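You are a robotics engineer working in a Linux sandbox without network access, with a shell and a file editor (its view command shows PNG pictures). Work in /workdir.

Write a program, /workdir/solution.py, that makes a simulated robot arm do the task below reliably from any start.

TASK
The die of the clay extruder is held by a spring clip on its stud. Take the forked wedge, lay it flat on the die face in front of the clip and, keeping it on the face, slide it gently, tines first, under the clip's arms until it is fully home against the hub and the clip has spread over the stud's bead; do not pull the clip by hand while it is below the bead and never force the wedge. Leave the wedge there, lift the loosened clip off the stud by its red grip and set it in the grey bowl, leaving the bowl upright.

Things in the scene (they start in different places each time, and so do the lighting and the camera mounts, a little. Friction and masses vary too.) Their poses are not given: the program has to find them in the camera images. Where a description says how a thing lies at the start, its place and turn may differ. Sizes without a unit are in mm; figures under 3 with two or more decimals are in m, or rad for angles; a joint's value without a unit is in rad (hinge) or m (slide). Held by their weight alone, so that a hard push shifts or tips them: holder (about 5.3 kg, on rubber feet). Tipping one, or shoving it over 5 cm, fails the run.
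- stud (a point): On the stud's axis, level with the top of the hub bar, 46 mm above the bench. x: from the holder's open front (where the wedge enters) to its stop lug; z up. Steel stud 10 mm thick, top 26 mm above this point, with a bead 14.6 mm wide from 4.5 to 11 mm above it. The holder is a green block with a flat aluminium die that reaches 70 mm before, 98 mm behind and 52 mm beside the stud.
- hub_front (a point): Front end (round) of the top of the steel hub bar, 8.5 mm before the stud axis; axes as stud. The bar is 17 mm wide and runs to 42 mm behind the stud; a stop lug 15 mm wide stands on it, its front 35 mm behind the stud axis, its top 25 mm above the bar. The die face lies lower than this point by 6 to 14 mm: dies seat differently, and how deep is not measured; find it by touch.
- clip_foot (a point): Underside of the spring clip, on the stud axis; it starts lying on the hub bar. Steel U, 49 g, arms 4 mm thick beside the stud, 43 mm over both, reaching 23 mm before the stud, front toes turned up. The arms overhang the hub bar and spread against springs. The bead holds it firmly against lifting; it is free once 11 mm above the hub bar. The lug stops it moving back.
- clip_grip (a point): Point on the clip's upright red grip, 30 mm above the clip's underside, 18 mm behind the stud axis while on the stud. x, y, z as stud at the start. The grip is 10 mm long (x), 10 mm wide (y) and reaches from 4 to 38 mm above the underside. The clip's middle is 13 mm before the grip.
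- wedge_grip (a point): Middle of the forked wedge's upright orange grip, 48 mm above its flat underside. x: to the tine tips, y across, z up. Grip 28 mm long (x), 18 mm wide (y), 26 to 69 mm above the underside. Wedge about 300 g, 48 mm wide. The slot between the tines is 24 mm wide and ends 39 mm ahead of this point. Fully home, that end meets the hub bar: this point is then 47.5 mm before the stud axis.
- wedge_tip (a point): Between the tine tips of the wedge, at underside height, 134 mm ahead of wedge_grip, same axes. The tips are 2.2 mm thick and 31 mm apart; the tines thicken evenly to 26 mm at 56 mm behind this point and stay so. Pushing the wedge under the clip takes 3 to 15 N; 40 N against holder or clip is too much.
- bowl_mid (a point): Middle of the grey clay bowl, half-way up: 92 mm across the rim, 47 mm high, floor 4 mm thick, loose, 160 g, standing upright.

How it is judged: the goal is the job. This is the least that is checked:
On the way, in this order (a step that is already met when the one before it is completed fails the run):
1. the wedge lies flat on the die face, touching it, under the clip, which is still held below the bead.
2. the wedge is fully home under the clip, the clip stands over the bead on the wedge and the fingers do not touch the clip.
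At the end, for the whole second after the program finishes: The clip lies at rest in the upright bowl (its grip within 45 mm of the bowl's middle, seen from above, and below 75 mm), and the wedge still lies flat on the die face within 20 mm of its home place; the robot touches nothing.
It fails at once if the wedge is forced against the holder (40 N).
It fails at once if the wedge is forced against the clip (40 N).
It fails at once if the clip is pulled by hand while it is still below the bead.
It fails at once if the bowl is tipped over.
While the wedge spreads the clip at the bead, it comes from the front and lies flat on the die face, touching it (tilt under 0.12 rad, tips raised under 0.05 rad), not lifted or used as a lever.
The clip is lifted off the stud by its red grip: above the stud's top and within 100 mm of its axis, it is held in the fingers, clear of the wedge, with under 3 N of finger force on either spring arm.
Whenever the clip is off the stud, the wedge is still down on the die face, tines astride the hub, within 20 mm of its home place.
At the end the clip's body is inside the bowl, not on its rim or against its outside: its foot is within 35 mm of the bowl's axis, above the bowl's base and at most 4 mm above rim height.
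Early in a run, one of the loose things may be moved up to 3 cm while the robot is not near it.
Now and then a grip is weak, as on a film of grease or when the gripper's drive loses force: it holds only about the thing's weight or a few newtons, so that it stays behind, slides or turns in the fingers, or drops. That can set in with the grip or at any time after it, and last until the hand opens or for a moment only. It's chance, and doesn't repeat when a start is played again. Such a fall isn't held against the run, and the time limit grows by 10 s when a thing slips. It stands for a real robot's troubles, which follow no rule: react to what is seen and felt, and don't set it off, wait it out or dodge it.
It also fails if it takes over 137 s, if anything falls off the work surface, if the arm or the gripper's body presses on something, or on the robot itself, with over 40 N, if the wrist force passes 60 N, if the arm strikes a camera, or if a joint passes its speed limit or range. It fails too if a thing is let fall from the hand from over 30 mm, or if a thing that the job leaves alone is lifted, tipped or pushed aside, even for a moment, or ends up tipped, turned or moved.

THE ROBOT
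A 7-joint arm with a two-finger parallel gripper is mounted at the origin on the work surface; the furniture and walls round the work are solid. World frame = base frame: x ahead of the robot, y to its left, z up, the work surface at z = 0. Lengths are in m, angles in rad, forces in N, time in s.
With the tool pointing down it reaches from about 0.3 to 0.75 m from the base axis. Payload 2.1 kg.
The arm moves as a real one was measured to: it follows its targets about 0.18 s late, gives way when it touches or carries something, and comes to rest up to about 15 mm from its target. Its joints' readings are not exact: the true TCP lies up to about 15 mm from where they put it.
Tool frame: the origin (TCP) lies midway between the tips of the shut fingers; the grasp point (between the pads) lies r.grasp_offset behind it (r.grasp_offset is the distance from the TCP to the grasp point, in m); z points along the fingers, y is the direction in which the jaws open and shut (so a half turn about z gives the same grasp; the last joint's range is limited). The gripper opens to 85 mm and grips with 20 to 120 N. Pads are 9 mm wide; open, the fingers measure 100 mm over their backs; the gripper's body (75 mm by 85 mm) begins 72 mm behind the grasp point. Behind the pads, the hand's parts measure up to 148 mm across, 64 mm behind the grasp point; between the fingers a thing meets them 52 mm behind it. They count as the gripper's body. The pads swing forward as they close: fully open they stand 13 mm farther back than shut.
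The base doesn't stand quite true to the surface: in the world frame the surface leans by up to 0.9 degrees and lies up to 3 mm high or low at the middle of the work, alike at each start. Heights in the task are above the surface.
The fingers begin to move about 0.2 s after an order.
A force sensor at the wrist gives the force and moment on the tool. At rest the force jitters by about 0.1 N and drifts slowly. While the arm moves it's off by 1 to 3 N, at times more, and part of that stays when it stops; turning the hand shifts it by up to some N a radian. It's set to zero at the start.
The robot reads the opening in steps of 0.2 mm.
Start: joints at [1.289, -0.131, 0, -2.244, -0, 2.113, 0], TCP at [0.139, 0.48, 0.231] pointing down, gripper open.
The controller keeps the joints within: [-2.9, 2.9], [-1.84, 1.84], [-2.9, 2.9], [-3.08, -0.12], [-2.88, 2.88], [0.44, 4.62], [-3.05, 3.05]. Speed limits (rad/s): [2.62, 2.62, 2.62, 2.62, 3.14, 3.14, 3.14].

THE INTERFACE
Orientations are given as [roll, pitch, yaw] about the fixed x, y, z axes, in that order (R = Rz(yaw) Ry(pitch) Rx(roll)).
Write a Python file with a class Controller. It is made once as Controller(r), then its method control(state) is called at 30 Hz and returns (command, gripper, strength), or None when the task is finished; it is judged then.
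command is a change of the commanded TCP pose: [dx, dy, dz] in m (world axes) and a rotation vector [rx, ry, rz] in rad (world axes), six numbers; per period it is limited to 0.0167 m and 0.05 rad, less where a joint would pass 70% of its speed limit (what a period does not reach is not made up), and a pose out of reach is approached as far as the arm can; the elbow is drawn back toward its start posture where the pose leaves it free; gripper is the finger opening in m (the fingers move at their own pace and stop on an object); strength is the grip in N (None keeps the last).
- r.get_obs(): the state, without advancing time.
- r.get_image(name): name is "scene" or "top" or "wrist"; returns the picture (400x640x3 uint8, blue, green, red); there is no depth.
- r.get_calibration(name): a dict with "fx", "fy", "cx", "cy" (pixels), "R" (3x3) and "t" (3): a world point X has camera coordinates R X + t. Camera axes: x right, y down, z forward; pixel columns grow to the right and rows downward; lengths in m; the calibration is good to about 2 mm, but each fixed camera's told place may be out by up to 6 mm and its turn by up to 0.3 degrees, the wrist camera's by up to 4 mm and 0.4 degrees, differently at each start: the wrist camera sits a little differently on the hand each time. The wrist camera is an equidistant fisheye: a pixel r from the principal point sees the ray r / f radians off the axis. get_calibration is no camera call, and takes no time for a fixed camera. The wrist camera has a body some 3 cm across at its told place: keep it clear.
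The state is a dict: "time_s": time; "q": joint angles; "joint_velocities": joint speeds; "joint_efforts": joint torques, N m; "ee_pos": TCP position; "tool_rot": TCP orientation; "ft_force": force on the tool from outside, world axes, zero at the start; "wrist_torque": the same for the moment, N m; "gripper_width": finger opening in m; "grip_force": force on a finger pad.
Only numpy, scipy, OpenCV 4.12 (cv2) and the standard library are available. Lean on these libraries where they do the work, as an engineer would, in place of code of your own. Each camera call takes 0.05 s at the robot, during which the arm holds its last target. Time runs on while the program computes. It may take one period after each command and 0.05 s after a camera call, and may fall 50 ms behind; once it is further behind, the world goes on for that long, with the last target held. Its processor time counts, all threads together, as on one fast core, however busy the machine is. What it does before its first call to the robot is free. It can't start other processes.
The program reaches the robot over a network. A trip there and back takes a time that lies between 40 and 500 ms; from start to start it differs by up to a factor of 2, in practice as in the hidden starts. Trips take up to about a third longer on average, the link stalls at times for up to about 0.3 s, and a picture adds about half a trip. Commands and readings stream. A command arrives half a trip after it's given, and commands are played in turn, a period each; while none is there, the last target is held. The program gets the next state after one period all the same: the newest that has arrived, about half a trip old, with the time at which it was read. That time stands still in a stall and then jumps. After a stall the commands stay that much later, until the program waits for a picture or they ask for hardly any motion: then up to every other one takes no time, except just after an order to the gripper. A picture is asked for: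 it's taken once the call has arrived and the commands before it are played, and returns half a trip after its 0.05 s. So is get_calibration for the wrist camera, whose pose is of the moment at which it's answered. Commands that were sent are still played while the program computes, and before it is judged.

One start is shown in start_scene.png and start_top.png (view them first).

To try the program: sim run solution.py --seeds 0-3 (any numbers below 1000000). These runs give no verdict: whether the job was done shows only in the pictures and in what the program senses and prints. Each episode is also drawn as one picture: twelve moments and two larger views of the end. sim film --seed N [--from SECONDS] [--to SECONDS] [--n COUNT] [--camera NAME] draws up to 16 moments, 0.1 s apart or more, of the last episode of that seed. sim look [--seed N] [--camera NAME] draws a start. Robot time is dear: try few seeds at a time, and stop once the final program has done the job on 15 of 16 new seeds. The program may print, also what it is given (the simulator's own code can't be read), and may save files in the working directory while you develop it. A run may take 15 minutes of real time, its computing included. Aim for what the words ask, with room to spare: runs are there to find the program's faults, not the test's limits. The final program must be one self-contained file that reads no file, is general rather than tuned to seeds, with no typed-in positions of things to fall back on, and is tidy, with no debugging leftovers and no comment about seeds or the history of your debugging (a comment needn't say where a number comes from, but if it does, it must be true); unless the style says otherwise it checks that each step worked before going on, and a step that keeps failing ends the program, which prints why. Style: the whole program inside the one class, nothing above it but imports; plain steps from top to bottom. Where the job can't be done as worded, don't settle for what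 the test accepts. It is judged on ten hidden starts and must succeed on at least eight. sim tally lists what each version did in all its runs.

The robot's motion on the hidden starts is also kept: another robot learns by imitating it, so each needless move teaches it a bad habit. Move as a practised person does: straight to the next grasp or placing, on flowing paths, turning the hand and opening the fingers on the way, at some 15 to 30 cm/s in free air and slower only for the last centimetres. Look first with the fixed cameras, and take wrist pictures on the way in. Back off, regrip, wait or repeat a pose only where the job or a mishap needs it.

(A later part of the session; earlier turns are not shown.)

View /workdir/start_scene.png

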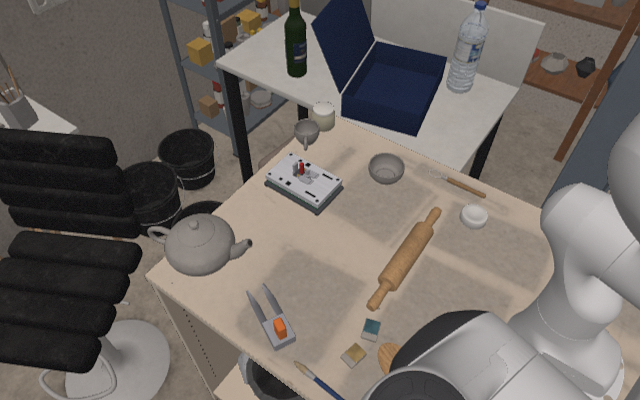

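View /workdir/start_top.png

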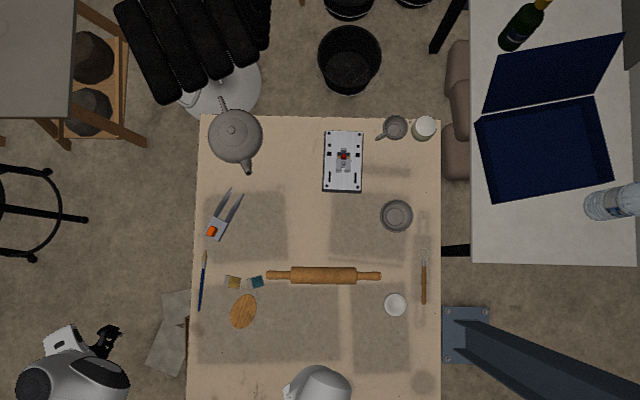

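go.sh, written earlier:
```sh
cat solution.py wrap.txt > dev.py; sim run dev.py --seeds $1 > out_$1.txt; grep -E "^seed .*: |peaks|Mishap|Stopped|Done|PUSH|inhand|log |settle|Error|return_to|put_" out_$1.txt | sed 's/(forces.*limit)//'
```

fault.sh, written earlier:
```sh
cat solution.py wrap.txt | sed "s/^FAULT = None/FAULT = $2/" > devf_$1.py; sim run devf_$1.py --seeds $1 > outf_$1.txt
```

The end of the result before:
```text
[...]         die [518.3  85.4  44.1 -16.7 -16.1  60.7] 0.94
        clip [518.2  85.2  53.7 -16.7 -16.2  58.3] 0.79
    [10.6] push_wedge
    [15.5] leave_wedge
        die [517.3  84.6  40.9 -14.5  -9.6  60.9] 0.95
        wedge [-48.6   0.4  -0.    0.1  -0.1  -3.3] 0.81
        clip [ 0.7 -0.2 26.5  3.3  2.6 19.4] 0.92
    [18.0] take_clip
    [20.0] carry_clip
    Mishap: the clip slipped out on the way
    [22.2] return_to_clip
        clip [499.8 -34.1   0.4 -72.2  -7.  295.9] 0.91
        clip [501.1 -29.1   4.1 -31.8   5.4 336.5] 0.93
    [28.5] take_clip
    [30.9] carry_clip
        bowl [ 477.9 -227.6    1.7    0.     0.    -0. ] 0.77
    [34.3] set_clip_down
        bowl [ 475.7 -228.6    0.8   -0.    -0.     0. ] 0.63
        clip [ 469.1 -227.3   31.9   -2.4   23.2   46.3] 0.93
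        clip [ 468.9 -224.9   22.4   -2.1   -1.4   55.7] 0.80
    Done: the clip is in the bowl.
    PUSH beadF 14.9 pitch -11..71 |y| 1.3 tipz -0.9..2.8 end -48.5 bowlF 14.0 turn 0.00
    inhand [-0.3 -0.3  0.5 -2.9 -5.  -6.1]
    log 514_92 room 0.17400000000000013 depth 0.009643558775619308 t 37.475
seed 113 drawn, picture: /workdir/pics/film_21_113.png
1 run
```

```bash
cd /workdir && wc -l solution.py && cat solution.py
```

```bash
cd /workdir && cat go.sh fault.sh wrap.txt t20.py t14.py tr.py show.py; ls -t d | head -30
```

```text
845 solution.py
import itertools

import cv2
import numpy as np
from scipy.optimize import least_squares
from scipy.spatial import ConvexHull
from scipy.spatial.transform import Rotation


class Controller:
    """Wedges the spring clip off the extruder's stud and sets it in the bowl.

    Poses are 4x4 matrices in the frame of the arm's readings. Both grips are taken with the jaws along the thing's
    x axis: a pad then pushes the wedge squarely, and the wrist camera sees the tines and the die from the side.
    """

    PERIOD = 1 / 30
    FAST, NEAR, SLOW = 0.27, 0.13, 0.06     # speeds in free air, near things, and for the last centimetres

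    # The wedge's origin is on its underside below its grip, the die's on its face and the clip's on its underside,
    # both on the stud's axis, and the bowl's under its middle.
    TIP, HEEL, HOME, THICK = 0.134, -0.020, -0.0475, 0.026
    HUB_HEIGHT, DIE_FRONT = 0.046, -0.070
    WEDGE_HOLD, CLIP_HOLD = (0, 0, 0.041), (0.018, 0, 0.0195)    # where the fingertips go
    WEDGE_GRIP, CLIP_GRIP = 0.0255, 0.0065                      # the opening as it reads with the pads pressed in
    CLIP_MIDDLE = (0.007, 0, 0.004)
    WEDGE_WEIGHT, PRESS, PUSH_LIMIT, STRENGTH = 3.0, 4.5, 20.0, 80.0
    WORK_MIDDLE = np.array([0.52, 0])       # of the arm's reach; the first search spreads from here

    # The arm as a spring: its links (a, d, quarter turns of twist), stiffness, damping and joint friction.
    LINKS = ((0, 0.333, 0), (0, 0, -1), (0, 0.316, 1), (0.0825, 0, 1), (-0.0825, 0.384, -1), (0, 0, 1), (0.088, 0, 1))
    FLANGE, TOOL = 0.107, 0.298
    FLANGE_STIFFNESS, JOINT_STIFFNESS = (400, 400, 400, 15, 15, 15), (40, 30, 50, 25, 35, 25, 10)
    FLANGE_DAMPING, JOINT_DAMPING = (32, 32, 32, 1.7, 1.7, 1.7), (3.4, 5.1, 4.3, 4.3, 2.6, 1.7, 0.9)
    FLANGE_MASS, JOINT_INERTIA = (4.8, 4.8, 4.8, 0, 0, 0), (0.18, 1.0, 0.18, 0.12, 0.13, 0.17, 0.05)
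    JOINT_FRICTION, JOINT_BIAS = (0.7, 1.1, 0.62, 1.16, 0.93, 0.43, 0.5), (0, 0.45, 0, 0.3, 0, 0, 0)
    ELBOW_RETURN = 0.75      # rate at which the arm's own controller draws joint 3 back

    def __init__(self, r):
        self.robot = r
        self.build_models()
        self.opening, self.gripping, self.mount_checked, self.depth = 0.085, False, False, None
        self.offset, self.trim, self.speed, self.load = np.zeros((4, 6))
        self.steps = self.job()

    def control(self, state):
        self.read(state)
        try:
            return next(self.steps, None)
        except RuntimeError as reason:
            print("Stopped:", reason)
            return None

    # ------------------------------------------------------------------ the job

    def job(self):
        self.survey()
        yield from self.reach_over_wedge()

        for _ in range(6):
            if (yield from self.take_wedge()) and (yield from self.lay_wedge()) and (yield from self.push_wedge()):
                yield from self.leave_wedge()
                if self.clip_is_free():
                    break
            if not self.gripping:
                yield from self.return_to_wedge()
        else:
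            raise RuntimeError("the wedge could not be brought home under the clip")

        for _ in range(5):
            if (yield from self.take_clip()) and (yield from self.carry_clip()):
                yield from self.set_clip_down()
            else:
                yield from self.return_to_clip()
            if self.clip_is_in_bowl():
                print("Done: the clip is in the bowl.")
                return
        raise RuntimeError("the clip could not be brought into the bowl")

    def survey(self):
        """Find the holder, the wedge and the bowl in the top picture."""
        self.reference = self.commanded = self.hand
        self.wrist_lens = self.robot.get_calibration("wrist")
        self.mount = np.linalg.inv(self.hand) @ self.camera_pose(self.wrist_lens)
        self.top = self.look_from_top()
        self.die = self.find_die(self.top, self.WORK_MIDDLE, 0.35, np.arange(-1.5, 1.5, 0.06))
        self.wedge = self.find_wedge(self.top, self.WORK_MIDDLE, 0.42, np.arange(-np.pi, np.pi, 0.06))
        self.bowl = self.find_bowl(self.top, self.WORK_MIDDLE, 0.34)
        for name, pose in (("holder", self.die), ("wedge", self.wedge), ("bowl", self.bowl)):
            if pose is None:
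                raise RuntimeError(f"the {name} is not to be seen from the top camera")
        self.room = self.room_behind(self.die)
        self.bowl_from_die = self.bowl[:3, 3] - self.die[:3, 3]
        self.turn = self.free_turn()

    def reach_over_wedge(self):
        """Move over the wedge and measure it with the wrist camera."""
        above = self.raised(self.hand_at(self.wedge, self.WEDGE_HOLD), 0.07)
        halfway = self.shifted(self.hand, self.difference(above, self.hand) / 2)
        halfway[:2, 3] *= max(1, 0.36 / np.linalg.norm(halfway[:2, 3]))      # keeps clear of the arm's own base
        self.opening = 0.055
        yield from self.move((halfway, self.FAST), (above, self.FAST))
        yield from self.look()
        wedge = self.find_wedge(self.view, self.wedge[:3, 3], 0.08, self.heading(self.wedge) + np.arange(-0.6, 0.6, 0.03))
        if wedge is None:
            raise RuntimeError("the wedge is not to be seen from above it")
        self.wedge = self.wedge_rest = wedge
        self.bench = wedge[2, 3]

    def take_wedge(self):
        if not self.gripping:
            self.gripping = yield from self.grasp(self.hand_at(self.wedge, self.WEDGE_HOLD), 0.042, self.WEDGE_GRIP)
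            self.in_hand = np.linalg.inv(self.hand) @ self.wedge
            self.in_hand[1, 3] = 0       # the jaws centre the grip
        return self.gripping

    def lay_wedge(self):
        """Carry the wedge to the holder's front, look at both, and lower it until it is felt on the die."""
        if self.tines_under_clip():
            yield from self.move((self.holding(self.sliding_pose(self.progress())), self.SLOW), laden=True)
            yield from self.look()
            self.measure_wedge_and_die()
            return True

        wedge = self.hand @ self.in_hand
        front = self.level(self.apply(self.die, [-0.05 - self.TIP, 0, 0]), self.bench + 0.072, self.heading(self.die))
        # Draw it back as it rises, where there is room: its tines may lie under something.
        behind = -self.apply(np.linalg.inv(wedge), front[:3, 3])[0]
        back = np.clip(min(behind, self.room_behind(wedge) + self.HEEL - 0.045), 0, 0.05)
        clear = self.raised(wedge @ self.pose([-back, 0, 0]), 0.025)
        aloft = self.level(clear[:3, 3], max(clear[2, 3], front[2, 3]), self.heading(clear))
        legs = (self.holding(clear), self.NEAR), (self.holding(aloft), self.FAST), (self.holding(front), self.FAST)
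        if (yield from self.move(*legs, until=self.hand_is_empty, laden=True)):
            yield from self.look()
        if self.hand_is_empty():
            return self.slip("the wedge slipped out on the way")
        if not self.measure_wedge_and_die():
            yield from self.put_wedge_back()
            return self.slip("the wedge had slid or turned in the fingers")
        return (yield from self.lower_wedge())

    def lower_wedge(self):
        """Set the tines down in front of the clip's toes and lean on them, going on down until the die is felt."""
        start = -0.031 - self.TIP
        laid = self.sliding_pose(start)
        hand = self.holding(laid)
        touching = self.feeler(below=hand[2, 3] + 0.012)
        ended = lambda: touching() or self.hand_is_empty()
        legs = (self.raised(hand, 0.018), self.NEAR), (self.raised(hand, 0.006), self.SLOW), (self.raised(hand, -0.001), 0.03)
        yield from self.move(*legs, laden=True)
        self.load = self.leaning(start)
        yield from self.wait(0.9, until=ended)
        untouched = yield from self.move((self.raised(hand, -0.015), 0.015), until=ended)
        if self.hand_is_empty():
            return self.slip("the wedge slipped out over the die")
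        if untouched:
            return self.mishap("the wedge was not felt on the die")
        tips = [self.TIP, 0, 0]
        self.die = self.raised(self.die, self.apply(self.hand @ self.in_hand, tips)[2] - self.apply(laid, tips)[2])
        return True

    def push_wedge(self):
        """Slide the wedge along the die, lightly pressed onto it, until it stops at the hub."""
        along, up = self.die[:3, 0], self.die[:3, 2]
        goal, speed, push, recent = self.progress(), 0, 0, []
        unloaded = self.force @ along
        self.restart_at(self.holding(self.sliding_pose(goal)))
        while True:
            now = self.progress()
            push += 0.35 * (max(unloaded - self.force @ along, 0) - push)
            recent = (recent + [(self.state["time_s"], now)])[-9:]
            stalled = recent[-1][0] - recent[0][0] > 0.15 and now - recent[0][1] < 0.0006
            home = now > self.HOME - 0.01 and stalled and push > 5
            slipped = abs(self.state["gripper_width"] - self.WEDGE_GRIP) > 0.005
            if home or slipped or push > self.PUSH_LIMIT or goal > self.HOME + 0.09:
                break
            careful = now + self.HEEL < -self.room or now > self.HOME - 0.02 or push > 12
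            speed += np.clip((0.022 if careful else 0.038) - speed, -0.004, 0.004)
            goal += speed * self.PERIOD
            place = min(goal, now + 0.4 * speed)        # the readings are late
            wedge = self.sliding_pose(place)
            # The arm's spring gives the push. The tilt that comes with it is only half made up for, so that the
            # tines do not leap when the clip snaps over the bead.
            thrust = self.wrench(-0.45 * push * along, self.apply(wedge, [0.08, 0, 0.012]))
            self.load = self.leaning(place) + thrust
            lead = goal - place + along @ (self.give @ self.jacobian.T @ thrust)[:3]
            self.add_trim(self.holding(self.sliding_pose(now)), ignore=(along, up))
            hand = self.holding(wedge)
            slope = self.difference(self.holding(self.sliding_pose(place + 0.004)), hand) / 0.004
            yield self.command(hand, extra=np.r_[lead * along, 0, 0, 0], speed=speed * slope)

        yield from self.relax()
        if slipped:
            return self.slip("the grip on the wedge gave way")
        if not home:
            yield from self.move((self.holding(self.sliding_pose(now - 0.02)), self.SLOW), laden=True)
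            yield from self.wait(0.5)
            return self.mishap(f"the wedge stuck {1000 * (self.HOME - now):.0f} mm short of home, at {push:.0f} N")
        return True

    def leave_wedge(self):
        """Let go of the wedge, move over the clip's grip and look."""
        self.last_seen = self.hand[:3, 3]
        yield from self.release(0.04)
        above = self.raised(self.hand_at(self.die, self.CLIP_HOLD), self.THICK + 0.04)
        yield from self.move((self.raised(self.hand, 0.05), self.NEAR), (above, self.NEAR))
        self.opening = 0.028
        yield from self.look()

    def clip_is_free(self):
        """Whether the last picture shows the wedge flat and home, and the clip standing on it above the bead."""
        home, on_wedge = self.pose([self.HOME, 0, 0]), self.pose([0, 0, self.THICK])
        view = self.hidden_by(self.view, self.wedge_model, self.die @ home)
        die, found = self.locate(view, self.die_model, [self.die], [0.005] * 3 + [0.02] * 3)
        if found < 0.4:
            raise RuntimeError("the die is not to be seen from above it")
        self.die = die
        view = self.hidden_by(self.view, self.clip_model, die @ on_wedge)
        wedge, found = self.locate(view, self.wedge_model, [die @ home @ self.pose([-x, 0, 0]) for x in np.arange(0, 0.02, 0.004)],
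                                   [0.004, 0.003, 1e-4, 1e-3, 1e-3, 0.04], reach=3)
        if found < 0.4 or self.apply(np.linalg.inv(die), wedge[:3, 3])[0] < self.HOME - 0.002:
            return self.mishap("the wedge is not seen to be home")
        self.bench = die[2, 3] + self.depth - self.HUB_HEIGHT
        self.clip, found = self.locate(self.view, self.clip_model, [die @ self.pose([0, 0, z]) for z in (self.depth, self.THICK)],
                                       [0.002, 0.001, 0.001, 0.01, 0.02, 0.05], reach=1.5)
        if found < 0.4 or self.apply(np.linalg.inv(die), self.clip[:3, 3])[2] < self.THICK - 0.004:
            return self.mishap("the clip is not seen to stand on the wedge")
        return True

    def take_clip(self):
        hold = self.clip_hold()
        self.in_hand = np.linalg.inv(hold) @ self.clip
        if np.linalg.norm((hold - self.hand)[:2, 3]) > 0.02:
            yield from self.move((self.raised(hold, max(0.05, self.hand[2, 3] - hold[2, 3])), self.FAST))
        self.gripping = yield from self.grasp(hold, 0.028, self.CLIP_GRIP)
        return self.gripping

    def carry_clip(self):
        """Lift the clip straight up until it clears the wedge's grip, carry it over the bowl and look."""
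        self.bowl = self.level(self.die[:3, 3] + self.bowl_from_die, self.bench, 0)
        lifted = self.raised(self.hand, max(0.03, self.die[2, 3] + 0.11 - self.hand[2, 3]))
        above = self.clip_over_bowl(0.075)
        across = self.shifted(lifted, self.difference(above, lifted) * [0.6, 0.6, 0, 0.6, 0.6, 0.6])
        legs = (self.raised(self.hand, 0.02), self.SLOW), (lifted, self.NEAR), (across, self.FAST), (above, self.FAST)
        if (yield from self.move(*legs, until=self.hand_is_empty)):
            yield from self.look()
        if self.hand_is_empty():
            return self.slip("the clip slipped out on the way")
        self.measure_bowl(self.hidden_by(self.view, self.clip_model, self.hand @ self.in_hand))
        return True

    def set_clip_down(self):
        """Lower the clip until it is felt in the bowl, let go, rise and look."""
        legs = (self.clip_over_bowl(0.058), self.NEAR), (self.clip_over_bowl(0.036), self.NEAR), (self.clip_over_bowl(0.018), 0.028)
        yield from self.move(*legs, until=self.feeler(below=self.clip_over_bowl(0.05)[2, 3]))
        yield from self.relax()
        yield from self.release(0.028)
        yield from self.move((self.raised(self.hand, 0.075), self.NEAR))
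        yield from self.look()
        self.measure_bowl(self.view)
        self.clip = self.find_clip(self.bowl[:3, 3], 0.12)
        if self.clip is None:
            raise RuntimeError("the clip is not to be seen after it was set down")

    def clip_is_in_bowl(self):
        middle = self.apply(self.clip, self.CLIP_MIDDLE) - self.bowl[:3, 3]
        return np.linalg.norm(middle[:2]) < 0.025 and middle[2] < 0.055

    # ------------------------------------------------------------------ after a mishap

    @staticmethod
    def mishap(what):
        print("Mishap:", what)
        return False

    def slip(self, what):
        self.gripping, self.last_seen = False, self.hand[:3, 3]
        return self.mishap(what)

    def put_wedge_back(self):
< truncated lines 282-590 >
... 0.15), (0, -0.45), (0, 0.3), (0.3, 0), (-0.3, 0), (0.3, -0.3), (-0.3, -0.3)]
        supports = self.supports_at("orange", near, within)[:2]
        return self.find_resting(self.wedge_model, "orange", (0, 0, 0.055), near, within, tilts, supports, 0.72)

    def find_clip(self, near, within):
        tilts = [(0, 0), (0, 0.4), (0, -0.4), (0.4, 0), (-0.4, 0), (1.95, 0), (-1.95, 0), (0, 1.85)]
        return self.find_resting(self.clip_model, "red", (0.018, 0, 0.026), near, within, tilts, self.supports_at("red", near, within), 0.75)

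    def measure_wedge_and_die(self):
        """Where the die is, how deep it seats below the hub, and whether the wedge still sits well in the fingers."""
        held, hold, spread = self.hand @ self.in_hand, self.pose(self.WEDGE_HOLD), [0.001, 0.003, 0.003, 0.02, 0.01, 0.02]
        wedge, found = self.locate(self.view, self.wedge_model, [held], spread)
        if found < 0.7:
            slid = [held @ hold @ self.pose([0, 0, -drop], [roll, 0, 0]) @ np.linalg.inv(hold)
                    for roll in np.arange(-0.3, 0.31, 0.06) for drop in np.arange(-0.006, 0.025, 0.005)]
            wedge, found = max((wedge, found), self.locate(self.view, self.wedge_model, slid, spread), key=lambda fit: fit[1])
        view = self.hidden_by(self.view, self.wedge_model, wedge)
        die = self.find_die(view, self.die[:3, 3], 0.09, self.heading(self.die) + np.arange(-0.15, 0.16, 0.03), [self.die])
        if die is None:
            raise RuntimeError("the die is not to be seen from the holder's front")
        self.die = die
        if self.depth is None:
            clip, _ = self.locate(view, self.clip_model, [die @ self.pose([0, 0, z]) for z in np.arange(0.005, 0.0151, 0.002)],
                                  [0.0005, 0.0005, 0.004, 1e-4, 1e-4, 0.02], reach=0)
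            self.depth = np.clip(self.apply(np.linalg.inv(die), clip[:3, 3])[2], 0.006, 0.014)
        if found < 0.5:
            return False
        self.in_hand = np.linalg.inv(self.hand) @ wedge
        off_hold = self.difference(self.holding(np.eye(4)), self.hand_at(np.eye(4), self.WEDGE_HOLD))
        return np.all(abs(off_hold[1:4]) < [0.009, 0.016, 0.3])

    def measure_bowl(self, view):
        bowl = self.find_bowl(view, self.bowl[:3, 3], 0.055, self.bench)
        if bowl is None:
            raise RuntimeError("the bowl is not to be seen from above it")
        self.bowl, self.bowl_from_die = bowl, bowl[:3, 3] - self.die[:3, 3]

    def lane(self, start, lengths, half_width, height):
        """Points of a level strip along a pose's x axis, and their pixels in the top picture."""
        along, across = np.meshgrid(lengths, np.linspace(-half_width, half_width, 19), indexing="ij")
        points = self.apply(start, np.stack([along, across, 0 * along], -1))
        points[..., 2] = height
        return points, self.project(self.top, points)

    def room_behind(self, thing):
        """How far behind a thing's origin a lane as wide as the wedge is free of wooden tools and the bowl."""
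        back = np.arange(0.025, 0.25, 0.001)
        points, pixels = self.lane(thing, -back, 0.027, 0.025)
        hue, saturation, value = np.moveaxis(self.sample(self.top["hsv"], pixels), 2, 0)
        wood = ((hue > 10) & (hue < 23) & (saturation > 115) & (value > 50)).astype(np.uint8)
        blocked = cv2.morphologyEx(wood, cv2.MORPH_OPEN, np.ones((15, 3))) > 0
        blocked |= np.linalg.norm(points[..., :2] - self.bowl[:2, 3], axis=-1) < 0.046
        return back[blocked.any(1)].min(initial=0.25)

    def free_turn(self):
        """A heading for the clip in the bowl at which the top picture shows nothing beside the fingers' linkage."""
        headings = self.heading(self.die) + np.array([0, 0.4, -0.4, 0.8, -0.8, -1.2])
        clutter = []
        for heading in headings:
            _, pixels = self.lane(self.level(self.bowl[:3, 3], 0, heading), np.arange(0.06, 0.09, 0.003), 0.027, 0.07)
            red = self.sample(self.top["smooth"], pixels)[..., 2]
            clutter.append(max(np.ptp(red), 2.5))
        return headings[np.argmin(clutter)]

    def blobs(self, view, colour, height, near, within):
        """Middles of the red or orange patches, put at a height, that lie near a point; the largest first."""
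        hue, saturation, value = np.moveaxis(view["hsv"].astype(int), 2, 0)
        if colour == "red":
            mask = ((hue + 8) % 180 <= 11) & (saturation > 150) & (value > 50)
        else:
            mask = (hue >= 6) & (hue <= 19) & (saturation > np.where(hue < 14, 150, 185)) & (value > 50)
        _, _, stats, middles = cv2.connectedComponentsWithStats(mask.astype(np.uint8))
        order = [i for i in np.argsort(-stats[:, 4]) if i and stats[i, 4] >= (25 if view["fisheye"] else 3)]
        points = [self.at_height(view, middles[i], height) for i in order[:40]]
        return [p for p in points if np.linalg.norm(p[:2] - near[:2]) < within]

    # ------------------------------------------------------------------ fitting edge models to a picture

    def locate(self, view, model, guesses, spread, reach=7.5):
        """The pose of a model near the best of some guesses, and the share of its edges that were found there.

        `spread` is how far it may lie from the guess, along and about its own axes; `reach` is a search range in pixels.
        """
        if not view["fisheye"]:      # the top picture is too coarse for height and tilt
            spread, reach = np.multiply(spread, [1, 1, 0.01, 0.01, 0.01, 1]), 1.5
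        guess = self.best_guess(view, model, guesses, reach)
        if guess is None:
            return None, 0
        change, found = np.zeros(6), 0
        posed = lambda x: guess @ self.pose(*np.split(x * spread, 2))
        for span in (6, 5, 4, 3, 3, 2, 1.5) if view["fisheye"] else (2, 1.5):
            points, directions = self.visible(view, model, posed(change))
            if len(points) < 12:
                return guess, 0
            pixels, normals = self.outline(view, points, directions, posed(change))
            steps = np.arange(-span, span + 0.01, 0.125)
            contrast = self.contrast(view, pixels[:, None] + steps[:, None] * normals[:, None], normals[:, None], 0.75)
            peak = (contrast * np.exp(-0.3 * (steps / span) ** 2)).argmax(1)
            weight = np.clip(contrast[np.arange(len(peak)), peak] - 0.25, 0, 1) * (peak > 0) * (peak < len(steps) - 1)
            edges = pixels + steps[peak, None] * normals
            misses = lambda x: ((self.project(view, self.apply(posed(x), points)) - edges) * normals).sum(1)
            # Stray edges count less. Errors along an edge go together, so more points do not count for more.
            trust = weight / np.hypot(1, misses(change) * 3 / span) * np.sqrt(150 / len(points))
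            change = change + least_squares(lambda x: np.r_[trust * misses(change + x), change + x], np.zeros(6), max_nfev=4).x
            found = np.mean((weight > 0.1) & (abs(misses(change)) < 1))
        return posed(change), found

    def best_guess(self, view, model, guesses, reach):
        """Of the guessed poses, each shifted by up to `reach` pixels, the one whose edges lie on the most contrast."""
        shifts = np.array(list(itertools.product(np.arange(-reach, reach + 0.1, 1.5), repeat=2)))
        best_score, best = -1, None
        for pose in guesses:
            points, directions = self.visible(view, (model[0][::3], model[1][::3], model[2]), pose)
            if len(points) >= 8:
                pixels, normals = self.outline(view, points, directions, pose)
                scores = np.minimum(self.contrast(view, pixels + shifts[:, None], normals, 1.2), 2).mean(1)
                if scores.max() > best_score:
                    best_score, best, shift = scores.max(), pose, shifts[scores.argmax()]
        if best is None:
            return None
        middle = self.apply(best, model[0].mean(0))
        return self.pose(self.at_height(view, self.project(view, middle) + shift, middle[2]) - middle) @ best

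    def visible(self, view, model, pose):
        """The model's edge points, and their directions, that the camera can see."""
        seen = self.in_sight(self.hidden_by(view, model, pose), self.apply(pose, model[0]))
        return model[0][seen], model[1][seen]

    def in_sight(self, view, points):
        """Which points are in the picture, with no solid between them and the camera."""
        rays = view["camera"][:3, 3] - points
        pixels = self.project(view, points)
        seen = np.all((pixels > 2) & (pixels < np.array(view["hsv"].shape[1::-1]) - 3), axis=1)
        for planes in view["blockers"]:
            slope = rays @ planes[:, :3].T + 1e-12
            crossing = -(points @ planes[:, :3].T + planes[:, 3] + 0.0003) / slope
            seen &= np.where(slope < 0, crossing, 0).max(1) > np.where(slope > 0, crossing, 1).min(1)
        return seen

    def outline(self, view, points, directions, pose):
        """The pixels of edge points, and the edges' normals in the picture."""
        pixels = self.project(view, self.apply(pose, points))
        along = self.project(view, self.apply(pose, points + 1e-4 * directions)) - pixels
        return pixels, along[:, ::-1] * [-1, 1] / (np.linalg.norm(along, axis=1, keepdims=True) + 1e-12)

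    def contrast(self, view, pixels, normals, gap):
        step = self.sample(view["smooth"], pixels + gap * normals) - self.sample(view["smooth"], pixels - gap * normals)
        return np.linalg.norm(step, axis=-1)

    @staticmethod
    def sample(image, pixels):
        return cv2.remap(image, pixels.astype(np.float32), None, cv2.INTER_LINEAR, borderMode=cv2.BORDER_REPLICATE)

    @staticmethod
    def project(view, points):
        local = (points - view["camera"][:3, 3]) @ view["camera"][:3, :3]
        radius = np.hypot(local[..., 0], local[..., 1]) + 1e-12
        scale = np.arctan2(radius, local[..., 2]) / radius if view["fisheye"] else 1 / local[..., 2]
        return local[..., :2] * scale[..., None] * view["focal"] + view["centre"]

    @staticmethod
    def at_height(view, pixel, height):
        """Where the ray through a pixel meets a level plane."""
        offset = (pixel - view["centre"]) / view["focal"]
        angle = np.linalg.norm(offset) + 1e-12
        ray = view["camera"][:3, :3] @ np.r_[offset, angle / np.tan(angle) if view["fisheye"] else 1]
        eye = view["camera"][:3, 3]
        return eye + ray * (height - eye[2]) / ray[2]

    # ------------------------------------------------------------------ edge models (sizes in mm)

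    def build_models(self):
        lines = [self.rectangle(14, 0, 0, 168, 104)]
        for s in (1, -1):       # the die's screws and openings
            lines += [self.circle(90, 44 * s, 0, 4.5), self.circle(-62, 44 * s, 0, 4.5), self.rectangle(30, 40.5 * s, 0, 12, 12),
                      self.rectangle(56, 40.5 * s, 0, 8, 8), self.rectangle(-36, 36.5 * s, 0, 30, 6)]
        self.die_model = self.model(lines)

        lines = [self.rectangle(9.8, 0, 25.5, 58, 48), self.rectangle(0, 0, 67, 27.6, 17), [(-19.2, 24, 0), (-19.2, -24, 0)]]
        solids = [self.box((-19.2, 38.8), (-24, 24), (0, 25.5)), self.box((-13.8, 13.8), (-8.5, 8.5), (25.5, 67))]
        for s in (1, -1):       # the wedge's tines, and the sides of its grip
            top = [(39, 24 * s, 25.5), (79.5, 24 * s, 25.5), (136, 22 * s, 1), (136, 15.4 * s, 1), (79.5, 12 * s, 25.5), (39, 12 * s, 25.5)]
            under = [(39, 24 * s, 0), (98, 24 * s, 0), (136, 22 * s, 0), (136, 15.4 * s, 0), (98, 12 * s, 0), (39, 12 * s, 0)]
            lines += [top, [(-19.2, 24 * s, 0)] + under] + [[(x, 7 * s, 26), (x, 7 * s, 66)] for x in (-13.8, 13.8)]
            solids.append(np.array(top + under, float))
        self.wedge_model = self.model(lines, solids)

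        lines = [self.rectangle(18, 0, 37.5, 9, 9), [(22, 18, 4), (34, 18, 4), (34, -18, 4), (22, -18, 4)]]
        for s in (1, -1):       # the clip's arms, their pins, and the sides of its grip
            lines += [[(14, 18 * s, 4), (14, 20.3 * s, 4), (-15, 20.3 * s, 4)], [(-15, 5 * s, 4), (12, 5 * s, 4)],
                      self.circle(20.5, 13 * s, 5, 3.5)] + [[(x, 4.4 * s, 7), (x, 4.4 * s, 36)] for x in (13.4, 22.6)]
        solids = [self.box((13.4, 22.6), (-4.4, 4.4), (4, 37.5)), self.box((-22, 34), (-20.3, 20.3), (0, 4))]
        self.clip_model = self.model(lines, solids, spacing=1.5)

        self.bowl_model = self.model([self.circle(0, 0, 46, 46, 48), self.circle(0, 0, 46, 42.5, 48)], spacing=3)

    @staticmethod
    def model(lines, solids=(), spacing=2.5):
        """Points and directions along polylines, and the face planes of the convex solids that can hide them."""
        points, directions = [], []
        for line in map(np.array, lines):
            for a, b in zip(line[:-1], line[1:]):
                length = np.linalg.norm(b - a)
                count = max(1, round(length / spacing))
                points += [a + (b - a) * (i + 0.5) / count for i in range(count)]
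                directions += [(b - a) / length] * count
        return np.array(points) / 1000, np.array(directions), [ConvexHull(solid / 1000).equations for solid in solids]

    @staticmethod
    def placed(pose, solids):
        return [planes @ np.linalg.inv(pose) for planes in solids]

    @staticmethod
    def box(x, y, z):
        return np.array(list(itertools.product(x, y, z)), float)

    @staticmethod
    def rectangle(x, y, z, length, width):
        return [(x + i * length / 2, y + j * width / 2, z) for i, j in ((1, 1), (1, -1), (-1, -1), (-1, 1), (1, 1))]

    @staticmethod
    def circle(x, y, z, radius, sides=12):
        return [(x + radius * np.cos(a), y + radius * np.sin(a), z) for a in np.linspace(0, 2 * np.pi, sides + 1)]

    # ------------------------------------------------------------------ poses

    @staticmethod
    def pose(position=(0, 0, 0), rotvec=(0, 0, 0)):
        matrix = np.eye(4)
        matrix[:3, :3] = cv2.Rodrigues(np.array(rotvec, float))[0]
        matrix[:3, 3] = position
        return matrix

    def level(self, point, height, heading):
        return self.pose([point[0], point[1], height], [0, 0, heading])

    def raised(self, pose, height):
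        return self.pose([0, 0, height]) @ pose

    def shifted(self, pose, change):
        """A pose moved by a shift and turned in place by a rotation vector, both in world axes."""
        result = self.pose(rotvec=change[3:]) @ pose
        result[:3, 3] = pose[:3, 3] + change[:3]
        return result

    @staticmethod
    def difference(a, b):
        """The change that `shifted` needs to take pose b to pose a."""
        return np.r_[a[:3, 3] - b[:3, 3], Rotation.from_matrix(a[:3, :3] @ b[:3, :3].T).as_rotvec()]

    @staticmethod
    def apply(pose, points):
        return np.asarray(points) @ pose[:3, :3].T + pose[:3, 3]

    @staticmethod
    def heading(pose):
        return np.arctan2(pose[1, 0], pose[0, 0])
```

```text
cat solution.py wrap.txt > dev.py; sim run dev.py --seeds $1 > out_$1.txt; grep -E "^seed .*: |peaks|Mishap|Stopped|Done|PUSH|inhand|log |settle|Error|return_to|put_" out_$1.txt | sed 's/(forces.*limit)//'
cat solution.py wrap.txt | sed "s/^FAULT = None/FAULT = $2/" > devf_$1.py; sim run devf_$1.py --seeds $1 > outf_$1.txt


FAULT = None
Base = Controller
import pickle, os, traceback, hashlib, time
class Controller(Base):
    """development wrapper: logs only"""
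    def __init__(s, r):
        s.L=[]; s.V=[]; s.F=[]; s.phase=''; s.id=None; s.fi=None
        np.set_printoptions(precision=1,suppress=True,linewidth=200)
        for n in 'reach_over_wedge take_wedge lay_wedge push_wedge leave_wedge take_clip carry_clip set_clip_down put_wedge_back return_to_wedge return_to_clip settle relax'.split():
            def mk(n,f):
                def g(*a,**k):
                    if n not in('settle','relax'): print(f"[{s.state['time_s']:.1f}] {n}")
                    old=s.phase; s.phase=n
                    if n=='settle': t=s.state['time_s']
                    x=yield from f(*a,**k)
                    if n=='settle': print('   settle %.2f s'%(s.state['time_s']-t),s.difference(a[0],s.hand)*1e3)
                    s.phase=old
                    return x
                return g
            setattr(s,n,mk(n,getattr(s,n)))
        Base.__init__(s,r)
    def make_view(s,image,*a):
        v=Base.make_view(image,*a); v['image']=image; v['t']=s.state['time_s']; v['hand']=s.hand; v['st']=s.state; s.V.append(v); return v
    def measure_wedge_and_die(s):
        x=Base.measure_wedge_and_die(s); s.wh=s.difference(s.holding(np.eye(4)),s.hand_at(np.eye(4),s.WEDGE_HOLD))*1e3; return x
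    def look(s):
        yield from Base.look(s); s.V[-1]['blockers']=s.view['blockers']
    def locate(s,view,model,*a,**k):
        T,f=Base.locate(s,view,model,*a,**k)
        name=[n for n in('die','wedge','clip','bowl') if getattr(s,n+'_model') is model]; name=name[0] if name else 'fingers'
        if T is not None:
            view_i=None
            rel=np.linalg.inv(s.die)@T if name in('clip','wedge') and s.phase=='' and view['fisheye'] else T
            if not(s.phase.startswith('return') and f<.6): print('   ',name,np.r_[rel[:3,3],Rotation.from_matrix(rel[:3,:3]).as_euler('xyz')]*1e3,'%.2f'%f)
            s.F.append(([i for i,v in enumerate(s.V) if v['image'] is view['image'] and v['camera'] is view['camera']][0],name,T,f,s.project(view,s.apply(T,s.visible(view,model,T)[0]))))
        return T,f
    def control(s,st):
        try: c=Base.control(s,st)
        except Exception: traceback.print_exc(); print(traceback.format_exc()); c=None
        if c is None or st['time_s']>135:
            s.id='%.0f_%.0f'%tuple(s.F[0][2][:2,3]*1e3)
            P=[l for l in s.L if l['phase']=='push_wedge']
            if P:
                W=np.array([np.linalg.inv(l['die'])@l['hand']@l['inh'] for l in P]);Fx=np.array([-l['st']['ft_force']@l['die'][:3,0] for l in P]);m=W[:,0,3]<-.07
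                print('PUSH beadF %.1f pitch %.0f..%.0f |y| %.1f tipz %.1f..%.1f end %.1f'%(Fx[m].max(initial=0),-W[:,2,0].max()*1e3,-W[:,2,0].min()*1e3,abs(W[:,1,3]).max()*1e3,(W@[.134,0,0,1])[:,2].min()*1e3,(W@[.134,0,0,1])[:,2].max()*1e3,W[-1,0,3]*1e3),'bowlF %.1f'%max([l['st']['ft_force'][2] for l in s.L if 'clip' in l['phase']]+[0]),'turn %.2f'%(s.turn-s.heading(s.die)))
            if hasattr(s,'wh'): print('inhand',s.wh)
            print('log',s.id,'room',getattr(s,'room',0),'depth',getattr(s,'depth',0),'t',st['time_s'])
            pickle.dump((s.L,[{k:x for k,x in v.items() if k not in('hsv','smooth')} for v in s.V],s.F),open(f'd/r_{s.id}.pk','wb')); return None
        if FAULT and s.phase==FAULT[0] and s.fi is None: s.fi=len(s.L)+int(FAULT[1]*30)
        if s.fi is not None and s.fi<=len(s.L)<s.fi+12 and FAULT[2]=='drop': c=(c[0],.05 if 'wedge' in FAULT[0] else .025,c[2])
        if s.fi==len(s.L) and FAULT[2]=='side': s.die=s.die@s.pose([0,FAULT[3],0])
        s.L.append(dict(st=st,ref=s.reference,cmd=s.commanded,hand=s.hand,phase=s.phase,open=s.opening,die=s.die,inh=getattr(s,'in_hand',None),trim=s.trim))
        return c
from t14 import *
import glob,time
for f in sorted(glob.glob('d/r_*.pk')):
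    if f[4:-3] in('515_74','604_80'):continue
    L,V,F=pickle.load(open(f,'rb'));W=[x for x in F if x[1]=='wedge' and x[0]>0];Dd=[x for x in F if x[1]=='die'];v=V[Dd[1][0]];print(f)
    for SP in(0,):
        c.SP=SP;t=time.time();w=c.find_wedge(mk(V[W[0][0]]),F[1][2][:3,3],.08,c.heading(F[1][2])+np.arange(-.6,.6,.03))
        c.view=mk(v);c.hand=v['hand'];c.die=Dd[0][2];c.depth=None;c.in_hand=np.linalg.inv(c.hand_at(np.eye(4),c.WEDGE_HOLD));o=c.locate;fo=[]
        c.locate=lambda *a,**k:(lambda r:(fo.append(round(float(r[1]),2)),r)[1])(o(*a,**k));c.measure_wedge_and_die();c.locate=o
        print('   ',sh(w)[2:5],c.difference(c.holding(np.eye(4)),c.hand_at(np.eye(4),c.WEDGE_HOLD))*1e3,c.difference(c.die,Dd[-1][2])*1e3,'%.1f'%(c.depth*1e3),fo,'%.2f'%(time.time()-t))
import pickle,numpy as np,cv2
from solution import *
np.set_printoptions(precision=1,suppress=True)
c=Controller(None);out=[]
def sh(T): return np.r_[T[:3,3],Rotation.from_matrix(T[:3,:3]).as_euler('xyz')]*1e3
def mk(v): return c.make_view(v['image'],dict(fx=v['focal'][0],fy=v['focal'][1],cx=v['centre'][0],cy=v['centre'][1]),v['camera'],v['fisheye'])|{'blockers':v['blockers']}
def draw(v,view,items,z=4,size=(150,160)):
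    o=cv2.resize(v['image'],None,fx=z,fy=z,interpolation=cv2.INTER_CUBIC);al=[]
    for m,T in items:
        uv=c.project(view,c.apply(T,c.visible(view,m,T)[0]));al.append(uv)
        for u in uv: cv2.circle(o,tuple(np.round((u+.5)*z-.5).astype(int)),1,(0,255,0),-1)
    k=np.vstack(al);k=(k.min(0)+k.max(0))/2;x=int(np.clip(k[0]-size[1]/2,0,640-size[1]));y=int(np.clip(k[1]-size[0]/2,0,400-size[0]))
    return o[y*z:(y+size[0])*z,x*z:(x+size[1])*z]
if __name__=='__main__':
 for id in('515_74','604_80'):
  L,V,F=pickle.load(open(f'd/r_{id}.pk','rb'));print('contact z',min(l['hand'][2,3] for l in L[-200:]),max(l['st']['ft_force'][2] for l in L[-200:]))
  for f in F:
    if f[1]=='die' and f[0]>0:
        v=V[f[0]];view=mk(v);T,fo=c.locate(view,c.clip_model,[f[2]@c.pose([0,0,z]) for z in np.arange(.005,.03,.002)],[.002,.002,.01,.02,.02,.05],0);print(sh(np.linalg.inv(f[2])@T),fo);out.append(draw(v,view,[(c.clip_model,T)]));die=f[2]
  B=F[-1][2];print(sh(B),sh(die));v=V[-1];view=mk(v);B,fo=c.locate(view,c.bowl_model,[B],[.01,.01,.01,1e-4,1e-4,1e-4]);print('bowl',sh(B),fo)
  p=c.blobs(view,'red',.045,B[:3,3],.05)[0]
  T,fo=c.locate(view,c.clip_model,[c.level(p,.02,c.heading(die)+a)@c.pose([-.018,0,0]) for a in(-.2,-.1,0,.1,.2)],[.01,.01,.01,.1,.1,.1]);print('clip in bowl',sh(np.linalg.inv(c.level(B[:3,3],B[2,3],c.heading(die)))@T),fo);out.append(draw(v,view,[(c.clip_model,T),(c.bowl_model,B)]))
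 cv2.imwrite('m.png',np.vstack([np.hstack(out[:3]),np.hstack(out[3:])]))
import pickle,sys,numpy as np
from solution import *
np.set_printoptions(precision=1,suppress=True,linewidth=220,formatter={'float':lambda x:'%6.1f'%x})
L,V,F=pickle.load(open(f'd/r_{sys.argv[1]}.pk','rb'));a,b=float(sys.argv[2]),float(sys.argv[3]);n=int(sys.argv[4]) if len(sys.argv)>4 else 5
C=Controller;e=lambda T:np.r_[T[:3,3],Rotation.from_matrix(T[:3,:3]).as_euler('xyz')]*1e3
for i,l in list(enumerate(L))[::n]:
    st=l['st']
    if a<=st['time_s']<=b:
        D=np.linalg.inv(l['die']);inh=l['inh'] if l['inh'] is not None else np.linalg.inv(C.pose([0,0,0],[2.2214,2.2214,0]))
        print('%5.2f %-8s'%(st['time_s'],l['phase'][:8]),'act',e(D@l['hand']@inh),'ref',e(D@l['ref']@inh),'F',D[:3,:3]@st['ft_force'],'M',D[:3,:3]@st['wrist_torque']*10,'w %.1f g %.0f'%(st['gripper_width']*1e3,st['grip_force']))
import pickle,sys,numpy as np,cv2
L,V,F=pickle.load(open(f'd/r_{sys.argv[1]}.pk','rb'));out=[]
for i,v in enumerate(V):
    fs=[f for f in F if f[0]==i]
    if not v['fisheye'] and i==0 or (fs and fs[0][1]=='fingers'):continue
    z=2.5;o=cv2.resize(v['image'],None,fx=z,fy=z,interpolation=cv2.INTER_CUBIC)
    for f in fs:
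        for u in f[4]: cv2.circle(o,tuple(np.round((u+.5)*z-.5).astype(int)),1,(0,255,0),-1)
    out.append(cv2.putText(o[250:850,100:1100].copy() if v['fisheye'] else cv2.resize(o,(1000,600)),'%.1f'%v['t'],(5,30),0,1,(0,0,255),2))
if len(out)%2: out.append(out[0]*0)
cv2.imwrite('m.png',np.vstack([np.hstack(out[i:i+2]) for i in range(0,len(out),2)]))
r_551_-31.pk
r_514_92.pk
r_592_54.pk
r_597_30.pk
r_581_-61.pk
r_522_-57.pk
r_588_-20.pk
r_567_64.pk
r_605_-29.pk
r_512_38.pk
r_531_-72.pk
r_547_-98.pk
r_479_-79.pk
r_490_1.pk
r_559_10.pk
r_596_-30.pk
r_532_23.pk
r_604_80.pk
r_515_74.pk
looks.pk
grav.pk
p2.pk
p1.pk
p0_1.pk
p0_0.pk
```

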